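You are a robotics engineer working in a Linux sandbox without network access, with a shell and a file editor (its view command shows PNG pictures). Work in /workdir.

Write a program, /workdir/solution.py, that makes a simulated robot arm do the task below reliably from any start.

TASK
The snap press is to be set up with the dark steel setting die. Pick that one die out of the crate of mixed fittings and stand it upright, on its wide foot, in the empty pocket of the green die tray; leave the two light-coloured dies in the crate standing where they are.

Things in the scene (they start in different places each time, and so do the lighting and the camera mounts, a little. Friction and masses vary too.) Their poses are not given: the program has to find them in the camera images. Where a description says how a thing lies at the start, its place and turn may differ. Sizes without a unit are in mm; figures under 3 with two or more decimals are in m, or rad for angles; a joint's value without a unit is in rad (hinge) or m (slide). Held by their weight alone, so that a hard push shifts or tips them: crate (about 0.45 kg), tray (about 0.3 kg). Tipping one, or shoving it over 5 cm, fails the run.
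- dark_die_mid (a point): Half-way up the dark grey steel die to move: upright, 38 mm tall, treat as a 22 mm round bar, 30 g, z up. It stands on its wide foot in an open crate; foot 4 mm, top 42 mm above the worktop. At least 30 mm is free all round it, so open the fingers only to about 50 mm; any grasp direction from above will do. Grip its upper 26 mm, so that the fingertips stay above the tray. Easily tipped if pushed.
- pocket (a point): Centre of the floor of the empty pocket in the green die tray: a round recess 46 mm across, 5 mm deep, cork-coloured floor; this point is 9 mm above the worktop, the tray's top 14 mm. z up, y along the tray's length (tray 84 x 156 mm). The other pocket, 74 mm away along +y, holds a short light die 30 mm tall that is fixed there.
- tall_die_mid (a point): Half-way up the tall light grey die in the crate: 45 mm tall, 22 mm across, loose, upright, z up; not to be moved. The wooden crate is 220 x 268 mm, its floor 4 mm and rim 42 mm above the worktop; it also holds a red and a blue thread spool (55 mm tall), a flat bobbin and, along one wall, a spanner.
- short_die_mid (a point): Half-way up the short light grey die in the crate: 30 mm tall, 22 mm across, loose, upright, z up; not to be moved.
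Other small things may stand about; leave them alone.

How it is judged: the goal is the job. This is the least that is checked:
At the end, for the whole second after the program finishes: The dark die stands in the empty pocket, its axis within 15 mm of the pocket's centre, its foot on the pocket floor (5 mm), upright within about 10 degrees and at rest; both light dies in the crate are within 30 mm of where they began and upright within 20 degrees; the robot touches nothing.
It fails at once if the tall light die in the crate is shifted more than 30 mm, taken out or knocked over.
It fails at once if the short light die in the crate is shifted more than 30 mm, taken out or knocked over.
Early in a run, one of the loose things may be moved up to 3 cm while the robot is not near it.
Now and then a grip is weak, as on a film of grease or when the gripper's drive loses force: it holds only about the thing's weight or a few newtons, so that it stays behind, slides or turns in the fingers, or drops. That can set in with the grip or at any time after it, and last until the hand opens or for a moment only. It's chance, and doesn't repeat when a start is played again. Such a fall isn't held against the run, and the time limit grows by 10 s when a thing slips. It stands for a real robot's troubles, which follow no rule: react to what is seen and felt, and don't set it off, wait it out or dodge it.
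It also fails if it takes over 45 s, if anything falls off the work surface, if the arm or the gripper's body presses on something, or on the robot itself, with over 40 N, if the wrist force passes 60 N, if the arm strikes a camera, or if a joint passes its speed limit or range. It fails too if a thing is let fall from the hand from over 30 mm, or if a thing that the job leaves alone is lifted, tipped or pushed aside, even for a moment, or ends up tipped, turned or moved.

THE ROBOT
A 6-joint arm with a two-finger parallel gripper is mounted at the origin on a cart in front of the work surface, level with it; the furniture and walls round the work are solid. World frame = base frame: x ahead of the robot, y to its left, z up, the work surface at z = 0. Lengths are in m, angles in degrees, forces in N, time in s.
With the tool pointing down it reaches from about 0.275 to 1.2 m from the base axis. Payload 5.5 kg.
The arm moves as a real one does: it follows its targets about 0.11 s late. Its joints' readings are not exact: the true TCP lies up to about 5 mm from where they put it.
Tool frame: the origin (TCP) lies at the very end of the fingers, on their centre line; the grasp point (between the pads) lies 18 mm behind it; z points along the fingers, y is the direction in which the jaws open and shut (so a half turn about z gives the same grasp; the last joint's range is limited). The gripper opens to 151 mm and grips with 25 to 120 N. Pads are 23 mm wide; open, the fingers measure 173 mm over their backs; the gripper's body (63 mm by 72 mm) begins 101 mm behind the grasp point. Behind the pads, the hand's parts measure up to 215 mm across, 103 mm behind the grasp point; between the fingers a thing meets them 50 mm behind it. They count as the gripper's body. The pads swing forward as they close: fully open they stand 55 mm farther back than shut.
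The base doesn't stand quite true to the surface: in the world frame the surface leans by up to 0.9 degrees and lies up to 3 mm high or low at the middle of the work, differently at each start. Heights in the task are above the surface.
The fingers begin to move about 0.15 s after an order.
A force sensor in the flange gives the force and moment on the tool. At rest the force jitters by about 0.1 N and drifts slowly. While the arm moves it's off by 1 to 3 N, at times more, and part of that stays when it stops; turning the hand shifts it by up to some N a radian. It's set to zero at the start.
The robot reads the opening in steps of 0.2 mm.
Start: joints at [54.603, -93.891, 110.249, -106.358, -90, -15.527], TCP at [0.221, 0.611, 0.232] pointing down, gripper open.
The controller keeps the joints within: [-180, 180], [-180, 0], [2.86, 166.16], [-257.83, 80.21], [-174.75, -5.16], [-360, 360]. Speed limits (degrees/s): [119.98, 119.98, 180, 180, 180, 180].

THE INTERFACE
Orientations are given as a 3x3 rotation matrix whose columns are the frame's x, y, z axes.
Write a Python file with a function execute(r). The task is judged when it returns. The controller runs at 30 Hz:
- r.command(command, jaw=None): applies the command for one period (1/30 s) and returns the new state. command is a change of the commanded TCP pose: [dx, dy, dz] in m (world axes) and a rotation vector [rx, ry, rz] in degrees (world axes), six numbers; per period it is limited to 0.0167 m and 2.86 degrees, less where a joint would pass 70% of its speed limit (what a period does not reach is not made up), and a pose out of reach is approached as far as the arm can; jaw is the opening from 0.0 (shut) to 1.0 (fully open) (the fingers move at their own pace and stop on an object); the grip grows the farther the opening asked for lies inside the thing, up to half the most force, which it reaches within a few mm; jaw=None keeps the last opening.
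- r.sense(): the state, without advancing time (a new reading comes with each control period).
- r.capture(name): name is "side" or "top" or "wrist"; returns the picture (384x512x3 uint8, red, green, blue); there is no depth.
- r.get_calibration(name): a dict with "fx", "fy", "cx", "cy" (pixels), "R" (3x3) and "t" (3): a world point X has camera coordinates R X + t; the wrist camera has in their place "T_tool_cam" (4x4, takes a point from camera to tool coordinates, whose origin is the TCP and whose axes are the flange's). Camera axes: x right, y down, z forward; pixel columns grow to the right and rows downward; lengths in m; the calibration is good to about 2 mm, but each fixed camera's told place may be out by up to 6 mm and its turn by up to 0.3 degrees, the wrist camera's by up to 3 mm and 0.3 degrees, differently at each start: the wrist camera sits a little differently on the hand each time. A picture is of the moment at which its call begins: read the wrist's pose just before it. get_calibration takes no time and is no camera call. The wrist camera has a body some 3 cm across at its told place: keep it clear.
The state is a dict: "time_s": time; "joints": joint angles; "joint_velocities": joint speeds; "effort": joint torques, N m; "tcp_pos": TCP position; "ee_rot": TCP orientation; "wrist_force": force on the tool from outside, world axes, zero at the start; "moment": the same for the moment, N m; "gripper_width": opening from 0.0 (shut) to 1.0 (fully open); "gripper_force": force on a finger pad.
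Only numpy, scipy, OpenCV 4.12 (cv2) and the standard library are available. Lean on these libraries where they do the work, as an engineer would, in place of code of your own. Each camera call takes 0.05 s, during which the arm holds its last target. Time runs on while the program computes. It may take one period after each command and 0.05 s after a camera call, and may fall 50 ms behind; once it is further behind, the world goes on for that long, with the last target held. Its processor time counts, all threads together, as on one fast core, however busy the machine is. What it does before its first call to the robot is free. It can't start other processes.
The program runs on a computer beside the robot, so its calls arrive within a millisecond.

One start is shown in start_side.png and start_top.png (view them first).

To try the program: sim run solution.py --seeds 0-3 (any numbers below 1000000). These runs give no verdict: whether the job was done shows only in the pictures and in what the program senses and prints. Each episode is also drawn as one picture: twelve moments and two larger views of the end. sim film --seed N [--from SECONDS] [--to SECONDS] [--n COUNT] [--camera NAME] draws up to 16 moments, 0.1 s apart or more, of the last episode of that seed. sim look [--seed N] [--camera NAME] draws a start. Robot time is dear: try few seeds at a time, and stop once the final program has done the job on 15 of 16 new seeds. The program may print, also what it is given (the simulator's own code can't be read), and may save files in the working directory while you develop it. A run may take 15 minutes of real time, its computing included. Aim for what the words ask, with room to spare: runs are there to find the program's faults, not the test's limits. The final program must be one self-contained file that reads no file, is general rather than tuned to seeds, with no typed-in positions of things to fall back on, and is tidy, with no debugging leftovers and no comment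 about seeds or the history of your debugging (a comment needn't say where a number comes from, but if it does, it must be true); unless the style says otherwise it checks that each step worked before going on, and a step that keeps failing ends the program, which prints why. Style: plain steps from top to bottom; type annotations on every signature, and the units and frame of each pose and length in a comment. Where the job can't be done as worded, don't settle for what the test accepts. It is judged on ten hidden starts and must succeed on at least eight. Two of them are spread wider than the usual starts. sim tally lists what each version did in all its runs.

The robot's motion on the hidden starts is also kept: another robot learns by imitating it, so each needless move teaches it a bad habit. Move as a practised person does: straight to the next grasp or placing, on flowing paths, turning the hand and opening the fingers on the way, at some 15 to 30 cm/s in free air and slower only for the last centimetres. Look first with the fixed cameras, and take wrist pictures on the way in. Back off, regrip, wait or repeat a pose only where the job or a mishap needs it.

View /workdir/start_side.png

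View /workdir/start_top.png

```bash
cd /workdir; ls -la; sim --help; sim run --help; sim look --help; sim film --help; nproc; python3 -c "import cv2,scipy;print(cv2.__version__,scipy.__version__)"
```

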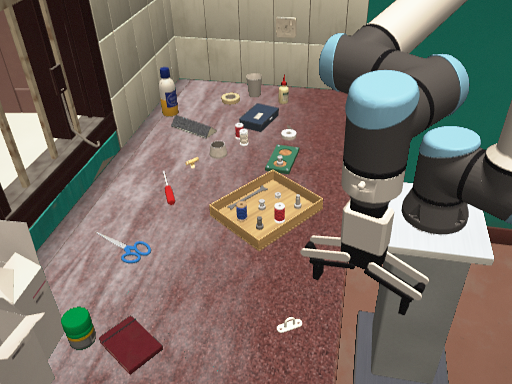

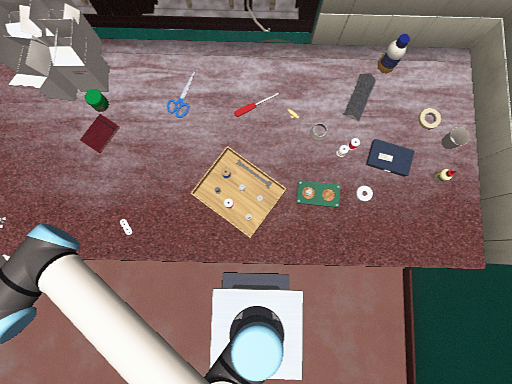

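```text
total 700
drwxr-xr-x  3 agent agent   4096 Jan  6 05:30 .
drwxr-xr-x 23 root  root    4096 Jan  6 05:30 ..
drwxr-xr-x  2 agent agent   4096 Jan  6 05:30 pics
-rw-r--r--  1 agent agent 329377 Jan  1  1970 start_side.png
-rw-r--r--  1 agent agent 372145 Jan  1  1970 start_top.png
usage: sim [-h] {run,look,film,tally} ...

positional arguments:
  {run,look,film,tally}

options:
  -h, --help            show this help message and exit
usage: sim run [-h] [--seeds SEEDS] [--film] program

positional arguments:
  program

options:
  -h, --help     show this help message and exit
  --seeds SEEDS
  --film
usage: sim look [-h] [--seed SEED] [--camera CAMERA]

options:
  -h, --help       show this help message and exit
  --seed SEED
  --camera CAMERA
usage: sim film [-h] [--seed SEED] [--from START] [--to STOP] [--n N]
                [--camera CAMERA]

options:
  -h, --help       show this help message and exit
  --seed SEED
  --from START
  --to STOP
  --n N
  --camera CAMERA
4
4.12.0 1.16.1
```

```bash
cd /workdir; for s in 0 1 2; do sim look --seed $s; done; sim look --seed 0 --camera wrist; ls pics; sim tally
```

```text
picture: /workdir/pics/look_1.png
picture: /workdir/pics/look_2.png
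picture: /workdir/pics/look_3.png
picture: /workdir/pics/look_4.png
look_1.png
look_2.png
look_3.png
look_4.png
no runs yet
```

View /workdir/pics/look_1.png

View /workdir/pics/look_2.png

View /workdir/pics/look_4.png

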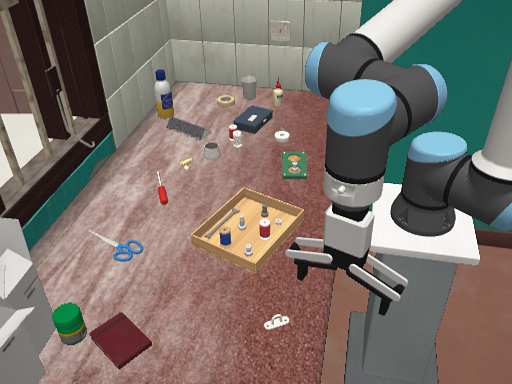

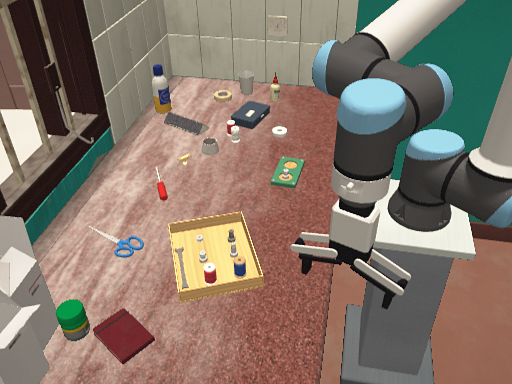

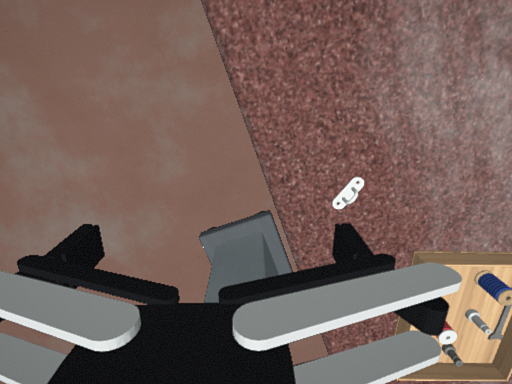

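```bash
cd /workdir; mkdir -p dev data; cat > dev/snap.py <<'E'
import pickle, time, numpy as np
def execute(r):
    d={'s':r.sense()}
    for n in ('top','side','wrist'):
        d[n]=r.capture(n); d['c_'+n]=r.get_calibration(n)
    import glob
    k=len(glob.glob('/workdir/data/snap_*.pkl'))
    pickle.dump(d,open(f'/workdir/data/snap_{k:02d}_{int(time.time()*1000)%100000}.pkl','wb'))
    if k==0:
        np.set_printoptions(precision=4,suppress=True)
        print(d['s']); [print(n,d['c_'+n]) for n in ('top','side','wrist')]
E
time sim run dev/snap.py --seeds 0-11; ls data pics
```

```text
seed 0: ran (1.45 s)
  peaks (forces smoothed over 0.04 s; joint_speed as a share of its limit): {'wrist_N': 0.04, 'joint_speed': 0.0}
seed 1: ran (1.45 s)
  peaks (forces smoothed over 0.04 s; joint_speed as a share of its limit): {'wrist_N': 0.04, 'joint_speed': 0.0}
seed 2: ran (1.45 s)
  peaks (forces smoothed over 0.04 s; joint_speed as a share of its limit): {'wrist_N': 0.04, 'joint_speed': 0.0}
  printed:
    {'time_s': 0.0, 'joints': array([  54.6032,  -93.8905,  110.2487, -106.3581,  -90.0003,  -15.5268]), 'joint_velocities': array([-0.0459, -0.0732,  0.0667,  0.0987,  0.0606, -0.1335]), 'effort': array([  0.1839, -41.2216, -47.0122,  -4.4965,  -0.0016,  -0.0111]), 'tcp_pos': array([0.2209, 0.6113, 0.232 ]), 'ee_rot': array([[ 0.3399,  0.9405,  0.    ],
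           [ 0.9405, -0.3399, -0.    ],
           [-0.    ,  0.    , -1.    ]]), 'wrist_force': array([0., 0., 0.]), 'moment': array([-0.0002,  0.0014,  0.0011]), 'gripper_force': 0.0, 'gripper_width': 0.9994827586206897}
    top {'fx': 385.2659232126247, 'fy': 385.2659232126247, 'cx': 254.10356463648318, 'cy': 189.44987518776213, 'R': array([[-0.0291, -0.9994, -0.0175],
           [-0.9886,  0.0314, -0.1473],
           [ 0.1477,  0.013 , -0.9889]]), 't': array([0.0459, 0.4985, 1.3529])}
    side {'fx': 495.2994223771884, 'fy': 495.2994223771884, 'cx': 262.4418482309337, 'cy': 183.84260931314057, 'R': array([[-0.9778, -0.208 , -0.0256],
           [-0.1059,  0.5961, -0.7959],
           [ 0.1809, -0.7755, -0.6049]]), 't': array([0.5178, 0.0786, 1.5202])}
    wrist {'fx': 289.4130664279169, 'fy': 289.4130664279169, 'cx': 252.3231970246541, 'cy': 191.26171542420954, 'T_tool_cam': array([[-0.0003, -0.9414, -0.3373,  0.0919],
           [ 1.    , -0.0007,  0.0009,  0.0231],
           [-0.001 , -0.3373,  0.9414, -0.2238],
           [ 0.    ,  0.    ,  0.    ,  1.    ]])}
seed 3: ran (1.45 s)
  peaks (forces smoothed over 0.04 s; joint_speed as a share of its limit): {'wrist_N': 0.04, 'joint_speed': 0.0}
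seed 4: ran (1.45 s)
  peaks (forces smoothed over 0.04 s; joint_speed as a share of its limit): {'wrist_N': 0.04, 'joint_speed': 0.0}
seed 5: ran (1.45 s)
  peaks (forces smoothed over 0.04 s; joint_speed as a share of its limit): {'wrist_N': 0.03, 'joint_speed': 0.0}
seed 6: ran (1.45 s)
  peaks (forces smoothed over 0.04 s; joint_speed as a share of its limit): {'wrist_N': 0.03, 'joint_speed': 0.0}
seed 7: ran (1.45 s)
  peaks (forces smoothed over 0.04 s; joint_speed as a share of its limit): {'wrist_N': 0.03, 'joint_speed': 0.0}
seed 8: ran (1.45 s)
  peaks (forces smoothed over 0.04 s; joint_speed as a share of its limit): {'wrist_N': 0.04, 'joint_speed': 0.0}
seed 9: ran (1.45 s)
  peaks (forces smoothed over 0.04 s; joint_speed as a share of its limit): {'wrist_N': 0.05, 'joint_speed': 0.0}
seed 10: ran (1.45 s)
  peaks (forces smoothed over 0.04 s; joint_speed as a share of its limit): {'wrist_N': 0.04, 'joint_speed': 0.0}
seed 11: ran (1.45 s)
  peaks (forces smoothed over 0.04 s; joint_speed as a share of its limit): {'wrist_N': 0.04, 'joint_speed': 0.0}
12 run
data:
snap_00_2265.pkl
snap_01_2329.pkl
snap_02_2496.pkl
snap_03_2946.pkl
snap_04_5378.pkl
snap_05_5501.pkl
snap_06_5812.pkl
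snap_07_6329.pkl
snap_08_8598.pkl
snap_09_8671.pkl
snap_10_9330.pkl
snap_11_9747.pkl

pics:
look_1.png
look_2.png
look_3.png
look_4.png

real	0m10.329s
user	0m0.016s
sys	0m0.009s
```

```bash
cd /workdir; cat > dev/view.py <<'E'
import pickle,glob,cv2,numpy as np
fs=sorted(glob.glob('data/snap_*.pkl'))
T=[];S=[]
for f in fs:
    d=pickle.load(open(f,'rb'))
    T.append(cv2.resize(d['top'][120:280,140:400],None,fx=2,fy=2,interpolation=cv2.INTER_CUBIC))
    S.append(cv2.resize(d['side'][130:310,130:390],None,fx=2,fy=2,interpolation=cv2.INTER_CUBIC))
    for n in('top','side'):
        c=d['c_'+n];print(n,np.round(-c['R'].T@c['t'],3),round(c['fx']),end=' ')
    print(np.round(d['c_wrist']['T_tool_cam'][:3,3],4),d['s']['tcp_pos'].round(3))
for n,L in(('t',T),('s',S)):
    cv2.imwrite(f'pics/m_{n}.png',np.vstack([np.hstack(L[i:i+3]) for i in range(0,12,3)])[...,::-1])
E
python3 dev/view.py
```

View /workdir/pics/m_t.png

View /workdir/pics/m_s.png

```text
top [0.294 0.013 1.412] 385 side [0.24  1.24  0.995] 495 [ 0.0919  0.0231 -0.2238] [0.221 0.611 0.232]
top [0.312 0.034 1.392] 385 side [0.22  1.242 0.979] 495 [ 0.0919  0.0231 -0.2238] [0.221 0.611 0.232]
top [0.329 0.036 1.387] 385 side [0.25  1.256 0.991] 495 [ 0.0919  0.0231 -0.2238] [0.221 0.611 0.232]
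top [0.292 0.021 1.403] 385 side [0.205 1.243 0.979] 495 [ 0.0919  0.0231 -0.2238] [0.221 0.611 0.232]
top [0.287 0.015 1.412] 385 side [0.249 1.233 0.989] 495 [ 0.0919  0.0231 -0.2238] [0.221 0.611 0.232]
top [0.326 0.038 1.386] 385 side [0.236 1.259 0.992] 495 [ 0.0919  0.0231 -0.2238] [0.221 0.611 0.232]
top [0.31  0.012 1.414] 385 side [0.233 1.242 1.   ] 495 [ 0.0919  0.0231 -0.2238] [0.221 0.611 0.232]
top [0.303 0.028 1.38 ] 385 side [0.214 1.219 0.973] 495 [ 0.0919  0.0231 -0.2238] [0.221 0.611 0.232]
top [0.298 0.036 1.412] 385 side [0.247 1.236 0.969] 495 [ 0.0919  0.0231 -0.2238] [0.221 0.611 0.232]
top [0.295 0.042 1.404] 385 side [0.252 1.26  0.981] 495 [ 0.0919  0.0231 -0.2238] [0.221 0.611 0.232]
top [0.315 0.021 1.418] 385 side [0.244 1.265 0.977] 495 [ 0.0919  0.0231 -0.2238] [0.221 0.611 0.232]
top [0.281 0.039 1.378] 385 side [0.219 1.252 0.96 ] 495 [ 0.0919  0.0231 -0.2239] [0.221 0.611 0.232]
```

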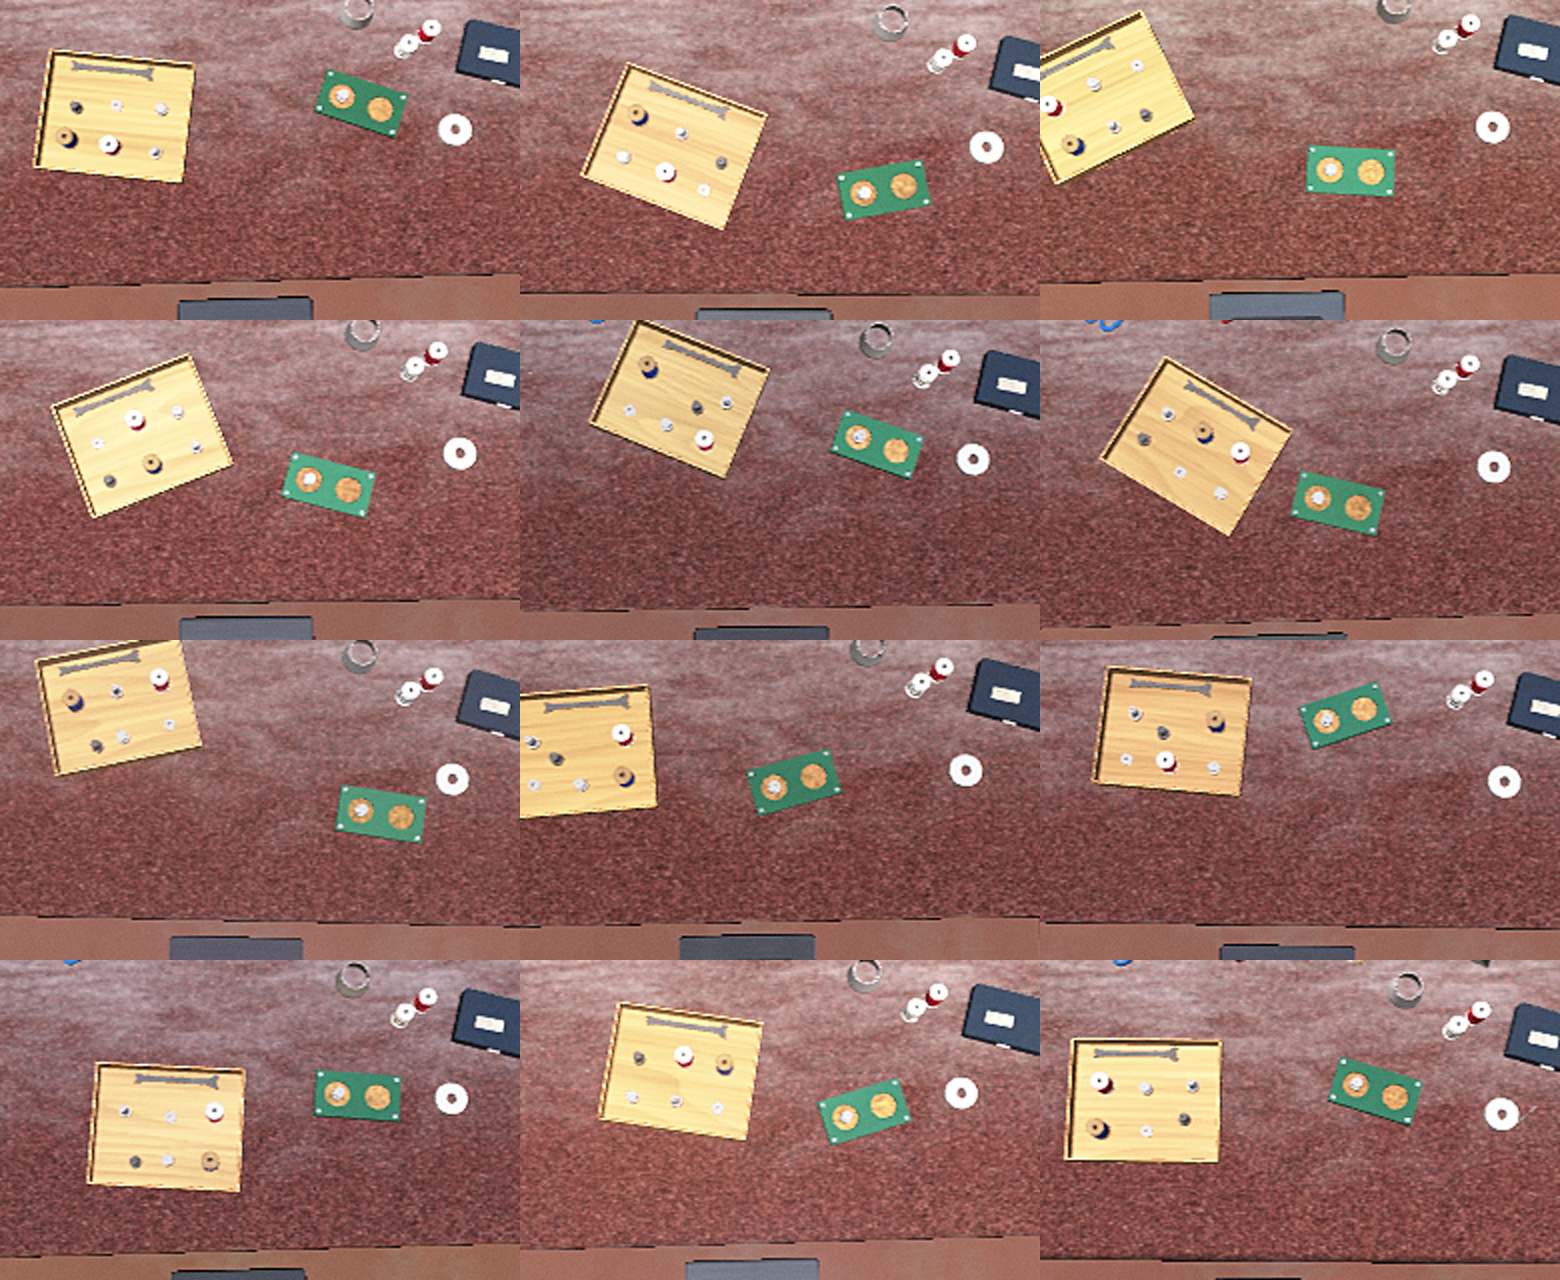

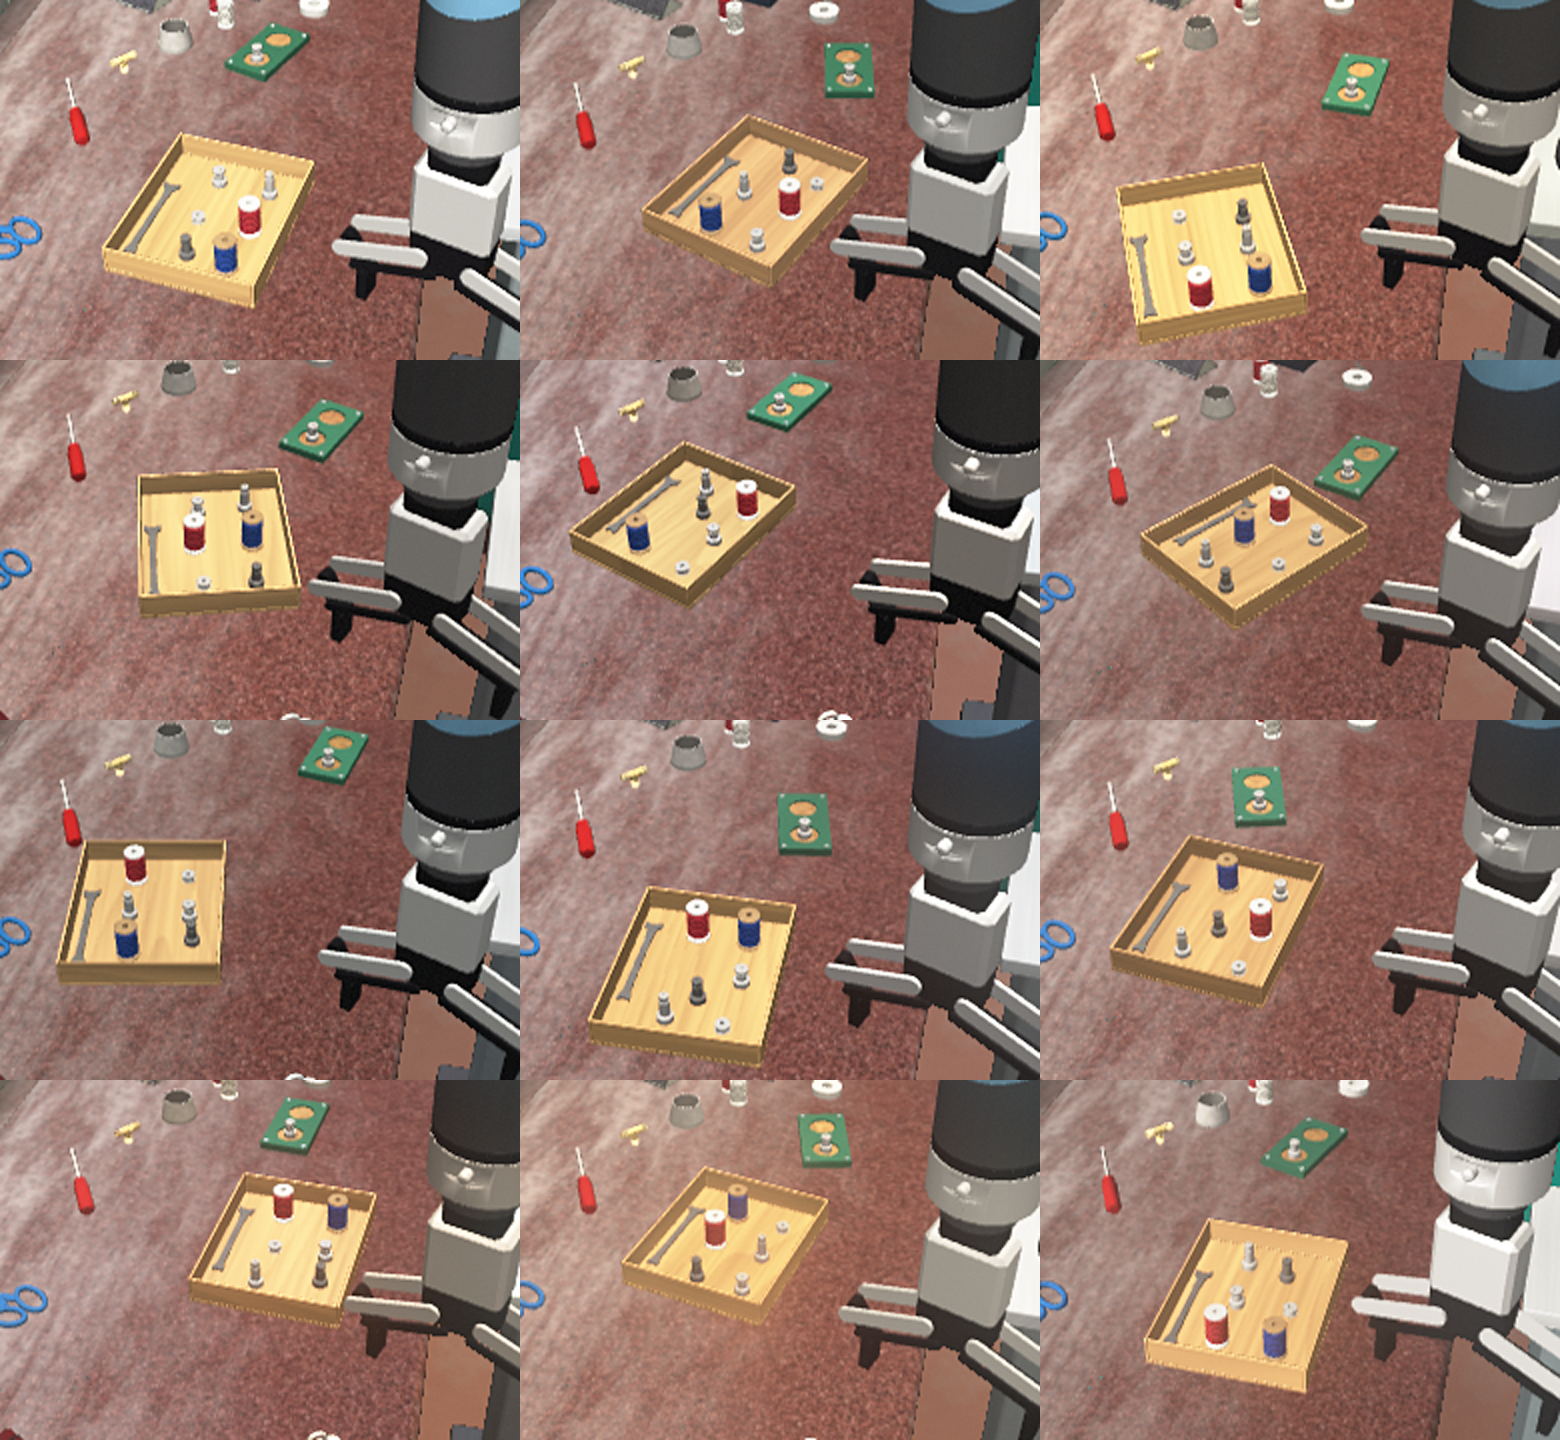

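```bash
cd /workdir; cat > dev/top0.py <<'E'
import pickle,glob,cv2,numpy as np
def ray(c,uv,z):
    d=c['R'].T@np.array([(uv[0]-c['cx'])/c['fx'],(uv[1]-c['cy'])/c['fy'],1]);o=-c['R'].T@c['t']
    return o+d*(z-o[2])/d[2]
def find(img,c,v=False):
    f=img.astype(np.float32);y=(f[...,1]-f[...,2])/(f[...,1]+20)
    m=(y>0.25)&(f[...,0]>f[...,1])&(f[...,1]>0.68*f[...,0])
    n,l,st,_=cv2.connectedComponentsWithStats(m.astype(np.uint8))
    k=1+st[1:,4].argmax();hull=cv2.convexHull(cv2.findNonZero((l==k).astype(np.uint8)))
    ins=cv2.erode(cv2.fillConvexPoly(np.zeros(m.shape,np.uint8),hull,1),np.ones((5,5)))>0
    wood=np.median(f[l==k],0)
    n,l2,st2,ce=cv2.connectedComponentsWithStats((ins&(y<0.2)).astype(np.uint8))
    best=None
    if v:print('wood',wood,np.sort(st[1:,4])[-2:])
    for i in range(1,n):
        if st2[i,4]<8:continue
        col=np.median(f[l2==i],0)
        if v:print('   ',st2[i,4],col,(col[1]/wood[1]).round(2),ray(c,ce[i],.02).round(3))
        if st2[i,4]<60 and abs(col[0]-col[2])<25 and (best is None or col[1]<best[0]):best=(col[1],ray(c,ce[i],.023))
    g=(f[...,1]>1.25*f[...,0])&(f[...,1]>1.08*f[...,2])&(f[...,1]>50)
    n,l,st,ce=cv2.connectedComponentsWithStats(g.astype(np.uint8))
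    ks=[i for i in range(1,n) if 400<st[i,4]<1300]
    if v:print(' green',[(st[i,4],np.median(f[l==i],0),ray(c,ce[i],.014).round(3)) for i in range(1,n) if st[i,4]>100])
    return best[1],[ray(c,ce[i],.014) for i in ks]
if __name__=='__main__':
  for f in sorted(glob.glob('data/snap_*.pkl')):
    d=pickle.load(open(f,'rb'));find(d['top'],d['c_top'],1)
E
python3 dev/top0.py
```

```text
wood [251. 228. 158.] [ 120 3573]
    127 [145. 141. 146.] 0.62 [0.641 0.242 0.02 ]
    30 [117.5 114.5 121. ] 0.5 [0.572 0.311 0.02 ]
    33 [242. 237. 236.] 1.04 [0.573 0.238 0.02 ]
    40 [235.  227.5 209.5] 1.0 [0.563 0.155 0.02 ]
    29 [37. 40. 69.] 0.18 [0.507 0.319 0.02 ]
    94 [250.  247.5 248. ] 1.09 [0.499 0.249 0.02 ]
    33 [230. 215. 196.] 0.94 [0.483 0.167 0.02 ]
 green [(np.int32(247), array([ 13., 164.,  74.], dtype=float32), array([0.857, 0.647, 0.014])), (np.int32(675), array([ 63., 135., 101.], dtype=float32), array([ 0.563, -0.215,  0.014])), (np.int32(10401), array([22., 91., 81.], dtype=float32), array([ 0.033, -0.697,  0.014]))]
wood [250. 220. 157.] [ 122 2082]
    147 [174. 170. 168.] 0.77 [0.591 0.149 0.02 ]
    33 [80. 79. 99.] 0.36 [0.554 0.238 0.02 ]
    38 [237.5 221.  215.5] 1.0 [0.53  0.165 0.02 ]
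    42 [245. 237. 239.] 1.08 [0.487 0.269 0.02 ]
    33 [156. 152. 139.] 0.69 [0.476 0.092 0.02 ]
    98 [255. 255. 255.] 1.16 [0.458 0.191 0.02 ]
    35 [248. 246. 250.] 1.12 [0.428 0.123 0.02 ]
 green [(np.int32(325), array([ 13., 153.,  69.], dtype=float32), array([0.852, 0.636, 0.014])), (np.int32(724), array([ 72., 151., 112.], dtype=float32), array([ 0.429, -0.197,  0.014])), (np.int32(7718), array([22., 89., 80.], dtype=float32), array([ 0.053, -0.689,  0.014]))]
wood [252. 234. 158.] [ 128 3992]
    134 [149.  150.5 152. ] 0.64 [0.638 0.372 0.02 ]
    34 [242.  240.5 241.5] 1.03 [0.623 0.261 0.02 ]
    39 [240. 236. 234.] 1.01 [0.591 0.34  0.02 ]
    114 [251.5 251.  242. ] 1.07 [0.552 0.414 0.02 ]
    31 [135. 134. 130.] 0.57 [0.533 0.246 0.02 ]
    40 [230.5 223.  200.5] 0.95 [0.513 0.303 0.02 ]
    37 [ 78.  71. 115.] 0.3 [0.475 0.364 0.02 ]
 green [(np.int32(1604), array([18., 74., 66.], dtype=float32), array([1.107, 0.255, 0.014])), (np.int32(338), array([ 12., 159.,  70.], dtype=float32), array([0.837, 0.638, 0.014])), (np.int32(722), array([ 82., 173., 134.], dtype=float32), array([ 0.426, -0.118,  0.014])), (np.int32(11047), array([16., 62., 54.], dtype=float32), array([ 0.024, -0.699,  0.014]))]
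wood [247. 214. 149.] [110 636]
    143 [165. 159. 160.] 0.74 [0.617 0.24  0.02 ]
    404 [254. 245. 196.] 1.14 [0.583 0.164 0.02 ]
    9 [254. 244. 194.] 1.14 [0.577 0.235 0.02 ]
    39 [250. 241. 243.] 1.13 [0.532 0.27  0.02 ]
    41 [244. 232. 215.] 1.08 [0.523 0.09  0.02 ]
    17 [255. 245. 193.] 1.14 [0.508 0.136 0.02 ]
    25 [ 89.  76. 111.] 0.36 [0.484 0.163 0.02 ]
    52 [176.5 160.  157. ] 0.75 [0.456 0.256 0.02 ]
    12 [255.  245.5 193.5] 1.15 [0.412 0.259 0.02 ]
 green [(np.int32(306), array([ 13., 148.,  69.], dtype=float32), array([0.843, 0.632, 0.014])), (np.int32(719), array([ 86., 172., 136.], dtype=float32), array([ 0.45 , -0.149,  0.014])), (np.int32(902), array([16., 61., 55.], dtype=float32), array([ 0.166, -0.796,  0.014])), (np.int32(592), array([16., 61., 55.], dtype=float32), array([ 0.152, -0.626,  0.014])), (np.int32(106), array([15., 61., 55.], dtype=float32), array([ 0.084, -0.699,  0.014])), (np.int32(215), array([17., 61., 55.], dtype=float32), array([ 0.029, -0.606,  0.014])), (np.int32(112), array([18. , 63. , 56.5], dtype=float32), array([ 0.043, -0.736,  0.014])), (np.int32(357), array([16., 61., 55.], dtype=float32), array([-0.012, -0.746,  0.014])), (np.int32(435), array([16., 61., 55.], dtype=float32), array([-0.111, -0.684,  0.014])), (np.int32(369), array([16., 61., 55.], dtype=float32), array([-0.123, -0.79 ,  0.014]))]
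wood [237. 204. 145.] [ 115 3372]
    132 [128. 128. 135.] 0.63 [0.704 0.109 0.02 ]
    37 [ 59.  65. 113.] 0.32 [0.677 0.206 0.02 ]
    39 [219. 213. 199.] 1.04 [0.618 0.067 0.02 ]
    32 [111.5 112.  121. ] 0.55 [0.609 0.122 0.02 ]
    34 [227.5 218.5 216.5] 1.07 [0.607 0.247 0.02 ]
    41 [227. 217. 216.] 1.06 [0.578 0.179 0.02 ]
    97 [242. 241. 240.] 1.18 [0.546 0.108 0.02 ]
 green [(np.int32(141), array([14., 61., 55.], dtype=float32), array([1.115, 0.017, 0.014])), (np.int32(282), array([  9.5, 149.5,  70. ], dtype=float32), array([0.849, 0.636, 0.014])), (np.int32(689), array([ 68., 150., 117.], dtype=float32), array([ 0.534, -0.209,  0.014]))]
wood [240. 200. 139.] [ 123 3941]
    138 [134.  132.  135.5] 0.66 [0.625 0.103 0.02 ]
    41 [228. 213. 201.] 1.07 [0.614 0.203 0.02 ]
    30 [ 86.   82.5 118. ] 0.41 [0.565 0.135 0.02 ]
    35 [125. 121. 126.] 0.6 [0.568 0.248 0.02 ]
    95 [246. 244. 246.] 1.22 [0.537 0.074 0.02 ]
    35 [231. 225. 220.] 1.12 [0.506 0.182 0.02 ]
    41 [232. 226. 225.] 1.13 [0.466 0.112 0.02 ]
 green [(np.int32(300), array([ 10., 153.,  70.], dtype=float32), array([0.84 , 0.636, 0.014])), (np.int32(730), array([ 70., 144., 110.], dtype=float32), array([ 0.442, -0.097,  0.014])), (np.int32(5943), array([14., 54., 48.], dtype=float32), array([ 0.039, -0.705,  0.014]))]
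wood [246. 213. 152.] [ 123 2411]
    133 [144. 136. 141.] 0.64 [0.708 0.269 0.02 ]
    104 [246.  235.5 231. ] 1.11 [0.677 0.155 0.02 ]
    42 [217.  208.5 191. ] 0.98 [0.656 0.235 0.02 ]
    41 [ 76.  68. 118.] 0.32 [0.628 0.306 0.02 ]
    36 [234.  225.  218.5] 1.06 [0.595 0.134 0.02 ]
    40 [234.  222.5 218. ] 1.04 [0.57 0.22 0.02]
    34 [136.5 126.5 129.5] 0.59 [0.551 0.266 0.02 ]
 green [(np.int32(309), array([ 18., 158.,  74.], dtype=float32), array([0.841, 0.635, 0.014])), (np.int32(709), array([ 81., 152., 121.], dtype=float32), array([ 0.439, -0.256,  0.014])), (np.int32(125), array([25., 62., 56.], dtype=float32), array([ 0.172, -0.613,  0.014])), (np.int32(171), array([16., 62., 56.], dtype=float32), array([ 0.154, -0.838,  0.014])), (np.int32(409), array([19., 62., 56.], dtype=float32), array([ 0.09 , -0.674,  0.014])), (np.int32(115), array([17., 62., 56.], dtype=float32), array([ 0.11 , -0.773,  0.014])), (np.int32(211), array([15., 62., 56.], dtype=float32), array([ 0.05 , -0.814,  0.014])), (np.int32(122), array([18., 62., 56.], dtype=float32), array([-0.05 , -0.637,  0.014])), (np.int32(169), array([14., 61., 55.], dtype=float32), array([-0.089, -0.83 ,  0.014])), (np.int32(114), array([17., 61., 55.], dtype=float32), array([-0.114, -0.637,  0.014])), (np.int32(121), array([15., 62., 55.], dtype=float32), array([-0.128, -0.779,  0.014]))]
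wood [244. 206. 137.] [ 119 4089]
    146 [130.  128.5 131. ] 0.62 [0.634 0.292 0.02 ]
    104 [244.5 240.5 239. ] 1.17 [0.575 0.23  0.02 ]
    43 [201. 199. 185.] 0.97 [0.565 0.393 0.02 ]
    37 [116. 113. 116.] 0.55 [0.534 0.349 0.02 ]
    25 [ 80.  84. 109.] 0.41 [0.49  0.221 0.02 ]
    38 [229.  215.5 212.5] 1.05 [0.487 0.388 0.02 ]
    41 [224. 212. 211.] 1.03 [0.487 0.306 0.02 ]
 green [(np.int32(314), array([ 10., 150.,  69.], dtype=float32), array([0.845, 0.642, 0.014])), (np.int32(712), array([ 61., 126.,  98.], dtype=float32), array([ 0.488, -0.074,  0.014]))]
wood [241. 196. 136.] [ 111 3591]
    135 [132. 131. 136.] 0.67 [0.684 0.229 0.02 ]
    42 [216.5 212.  194.5] 1.08 [0.632 0.297 0.02 ]
    31 [ 63.  60. 102.] 0.31 [0.606 0.141 0.02 ]
    34 [117.5 117.5 125.5] 0.6 [0.595 0.243 0.02 ]
    103 [245. 239. 241.] 1.22 [0.54  0.233 0.02 ]
    36 [231.  223.  225.5] 1.14 [0.545 0.308 0.02 ]
    40 [230.  222.5 226. ] 1.14 [0.53  0.148 0.02 ]
 green [(np.int32(277), array([ 11., 154.,  71.], dtype=float32), array([0.851, 0.635, 0.014])), (np.int32(668), array([ 65., 141., 115.], dtype=float32), array([ 0.632, -0.093,  0.014])), (np.int32(116), array([13., 53., 48.], dtype=float32), array([ 0.11 , -0.72 ,  0.014])), (np.int32(130), array([14., 53., 48.], dtype=float32), array([ 0.081, -0.801,  0.014])), (np.int32(136), array([14., 53., 48.], dtype=float32), array([-0.011, -0.758,  0.014])), (np.int32(133), array([13., 53., 48.], dtype=float32), array([-0.084, -0.675,  0.014]))]
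wood [218. 163. 112.] [129 155]
 green [(np.int32(1626), array([15., 62., 55.], dtype=float32), array([1.115, 0.232, 0.014])), (np.int32(282), array([ 11., 155.,  66.], dtype=float32), array([0.844, 0.633, 0.014])), (np.int32(690), array([ 62.5, 136. , 108. ], dtype=float32), array([ 0.514, -0.217,  0.014])), (np.int32(9968), array([15., 56., 48.], dtype=float32), array([ 0.033, -0.718,  0.014]))]
Traceback (most recent call last):
  File "/workdir/dev/top0.py", line 27, in <module>
    d=pickle.load(open(f,'rb'));find(d['top'],d['c_top'],1)
                                ~~~~^^^^^^^^^^^^^^^^^^^^^^^
  File "/workdir/dev/top0.py", line 24, in find
    return best[1],[ray(c,ce[i],.014) for i in ks]
           ~~~~^^^
TypeError: 'NoneType' object is not subscriptable
```

```bash
cd /workdir; cat > dev/view2.py <<'E'
import pickle,glob,cv2,numpy as np
fs=sorted(glob.glob('data/snap_*.pkl'))
R=[]
for k in (3,9,10,1):
    d=pickle.load(open(fs[k],'rb'));im=d['top'][120:250,140:380]
    f=im.astype(np.float32);gb=np.clip((f[...,1]-f[...,2])*2.5+20,0,255).astype(np.uint8)
    print(k,np.percentile(f[...,1]-f[...,2],[5,50,80,90,95,99]))
    R.append(cv2.resize(np.hstack([im,np.dstack([gb]*3)]),None,fx=3,fy=3,interpolation=cv2.INTER_NEAREST))
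cv2.imwrite('pics/m_t.png',np.vstack(R)[...,::-1])
E
python3 dev/view2.py
```

View /workdir/pics/m_t.png

```text
3 [-2.  3.  7. 54. 59. 65.]
9 [-7. -1.  4. 56. 59. 62.]
10 [ 0.  6. 11. 65. 69. 74.]
1 [ 0.  5. 10. 58. 62. 67.]
```

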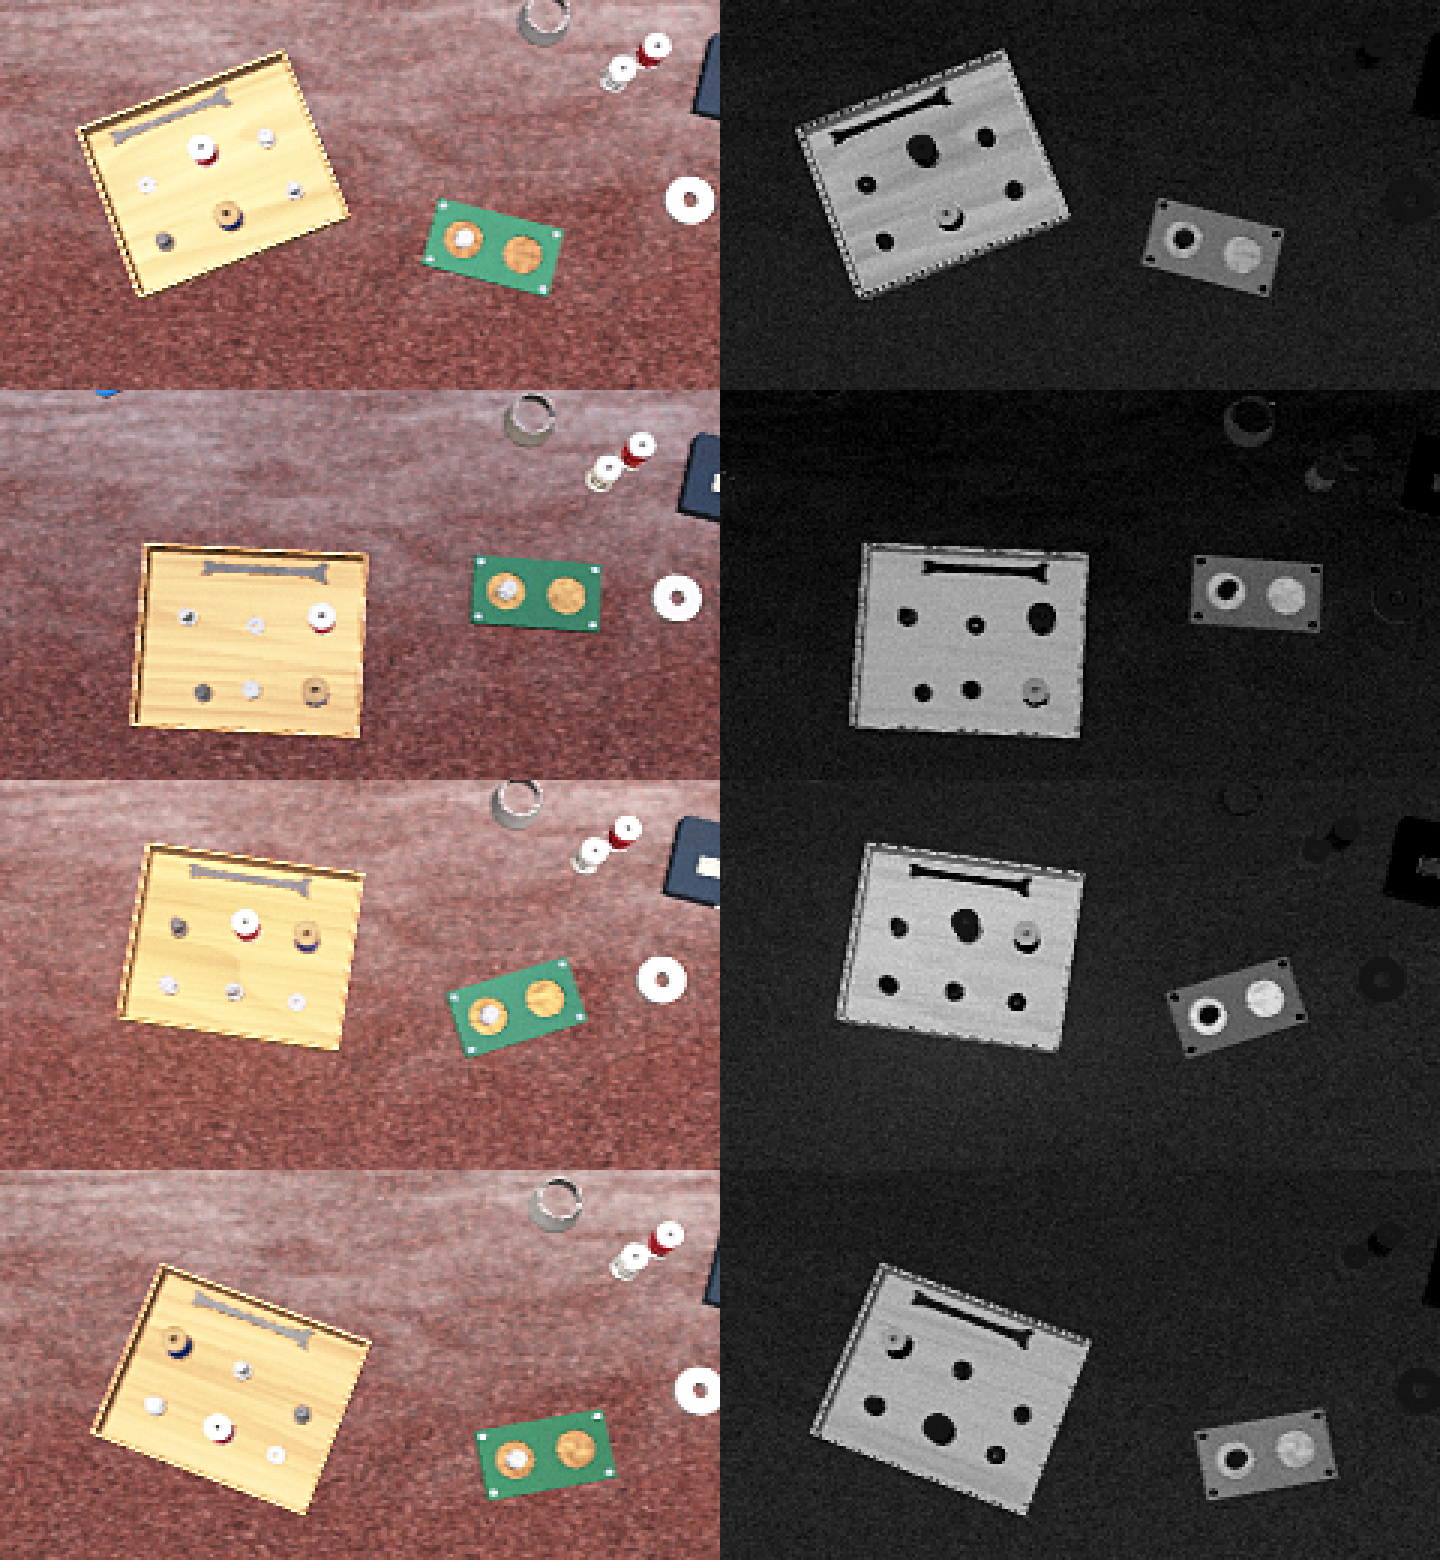

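```bash
cd /workdir; cat > dev/rec.py <<'E'
import pickle,time,os
class Rec:
    def __init__(s,r): s.r=r;s.log=[];s.pics=[];s.cal={n:r.get_calibration(n) for n in('top','side','wrist')};s.notes=[]
    def command(s,c,jaw=None):
        st=s.r.command(c,jaw);s.log.append((list(c),jaw,st));return st
    def sense(s): return s.r.sense()
    def capture(s,n):
        st=s.r.sense();im=s.r.capture(n);s.pics.append((n,st,im));return im
    def get_calibration(s,n): return s.r.get_calibration(n)
    def save(s,tag):
        k=int(abs(s.cal['top']['t'][0]*1e6+s.cal['top']['t'][1]*1e7))%100000
        f=f'/workdir/data/{tag}_{k}.pkl';pickle.dump(dict(log=s.log,pics=s.pics,cal=s.cal,notes=s.notes),open(f,'wb'));print('saved',f)
E
cat > dev/explore.py <<'E'
import sys;sys.path.insert(0,'/workdir/dev')
import numpy as np,cv2
from rec import Rec
from top0 import ray
def execute(r0):
    r=Rec(r0)
    try: go(r)
    finally: r.save('ex')
def go(r):
    c=r.get_calibration('top');f=r.capture('top').astype(np.float32)
    gb=f[...,1]-f[...,2];m=((gb>35)&(f[...,0]>f[...,1])).astype(np.uint8)
    n,l,st,ce=cv2.connectedComponentsWithStats(m);k=1+st[1:,4].argmax()
    hull=cv2.convexHull(cv2.findNonZero((l==k).astype(np.uint8)))
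    ins=cv2.erode(cv2.fillConvexPoly(np.zeros(m.shape,np.uint8),hull,1),np.ones((7,7)))>0
    n,l2,st2,c2=cv2.connectedComponentsWithStats((ins&(gb<30)).astype(np.uint8))
    cand=[(np.median(f[l2==i][:,1]),i) for i in range(1,n) if 18<st2[i,4]<60 and np.median(gb[l2==i])>-12]
    die=ray(c,c2[min(cand)[1]],.02)
    g=((f[...,1]>1.25*f[...,0])&(gb>18)&(f[...,1]>90)).astype(np.uint8)
    n,lg,sg,cg=cv2.connectedComponentsWithStats(g);t=cg[1+sg[1:,4].argmax()]
    i=max((i for i in range(1,len(ce)) if np.linalg.norm(ce[i]-t)<16),key=lambda i:st[i,4])
    pk=ray(c,ce[i],.009);print(die,pk);r.notes+= [die,pk]
    p=[r.sense()['tcp_pos'].copy()]
    def mv(q,T,yaw=0,jaw=None,every=0,stop=None):
        n=int(T*30);a=p[0].copy();s0=0;f0=r.sense()['wrist_force'][2]
        for i in range(1,n+1):
            u=i/n;s=u**3*(10-15*u+6*u*u) if stop is None else u
            d=(np.array(q)-a)*(s-s0);p[0]+=d
            S=r.command([*d,0,0,yaw*(s-s0)],jaw);s0=s
            if every and i%every==0:r.capture('wrist')
            if stop and S['wrist_force'][2]-f0>stop:break
    mv([die[0],die[1],.11],2.6,-60,50/151,9)
    mv(p[0],.3);r.capture('wrist')
    mv([die[0],die[1],.06],.7,every=10);mv(p[0],.3);r.capture('wrist')
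    # correction from the wrist picture
    S=r.sense();im=r.pics[-1][2].astype(np.float32);w=r.get_calibration('wrist');T=w['T_tool_cam']
    R=S['ee_rot']@T[:3,:3];o=S['tcp_pos']+S['ee_rot']@T[:3,3];cw=dict(w,R=R.T,t=-R.T@o)
    n,l,st,ce=cv2.connectedComponentsWithStats(((im[...,1]-im[...,2]<25)&(im[...,1]>45)).astype(np.uint8))
    P=[ray(cw,ce[i],.021) for i in range(1,n) if 300<st[i,4]<1200];q=min(P,key=lambda x:np.linalg.norm(x-die));print(q)
    if np.linalg.norm(q-die)<.04:die=q
    mv([die[0],die[1],.06],.4);mv([die[0],die[1],.022],.8);mv(p[0],.3);r.capture('wrist')
    mv(p[0],1.0,jaw=0.08);r.capture('wrist');r.capture('side')
    mv([die[0],die[1],.1],.8,every=12)
    mv([pk[0],pk[1],.1],1.8,every=9);mv(p[0],.3);r.capture('wrist');r.capture('side')
    mv([pk[0],pk[1],.04],.8,every=12);mv([pk[0],pk[1],.015],1.25,stop=6);mv(p[0],.4);r.capture('wrist')
    mv(p[0],.7,jaw=45/151);r.capture('wrist');mv([pk[0],pk[1],.12],.9,every=9);r.capture('top');r.capture('side')
E
sim run dev/explore.py --seeds 0-1
cat > dev/sheet.py <<'E'
import pickle,sys,cv2,numpy as np
d=pickle.load(open(sys.argv[1],'rb'));L=[]
sel=eval(sys.argv[2]) if len(sys.argv)>2 else range(len(d['pics']))
for i in sel:
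    n,s,im=d['pics'][i];im=im.copy();cv2.putText(im,f"{i} t={s['time_s']:.2f} z={s['tcp_pos'][2]*1000:.0f} w={s['gripper_width']*151:.1f}",(5,18),0,.6,(0,255,255),2);L.append(im)
while len(L)%4:L.append(L[0]*0)
cv2.imwrite('pics/sheet.png',np.vstack([np.hstack(L[i:i+4]) for i in range(0,len(L),4)])[...,::-1])
E
```

```text
seed 0: ran (15.75 s)
  peaks (forces smoothed over 0.04 s; joint_speed as a share of its limit): {'wrist_N': 31.43, 'joint_speed': 0.43}
  printed:
    [0.47548253 0.09230327 0.02      ] [ 0.43708067 -0.23469123  0.009     ]
    [0.4722169  0.08848156 0.021     ]
    saved /workdir/data/ex_598.pkl
seed 1: ran (15.55 s)
  peaks (forces smoothed over 0.04 s; joint_speed as a share of its limit): {'wrist_N': 37.09, 'joint_speed': 0.44}
  printed:
    [0.5331575  0.24580733 0.02      ] [ 0.42427003 -0.15555978  0.009     ]
    [0.54100818 0.23931565 0.021     ]
    saved /workdir/data/ex_63302.pkl
seed 0 drawn, picture: /workdir/pics/film_14_0.png
seed 1 drawn, picture: /workdir/pics/film_14_1.png
2 run
```

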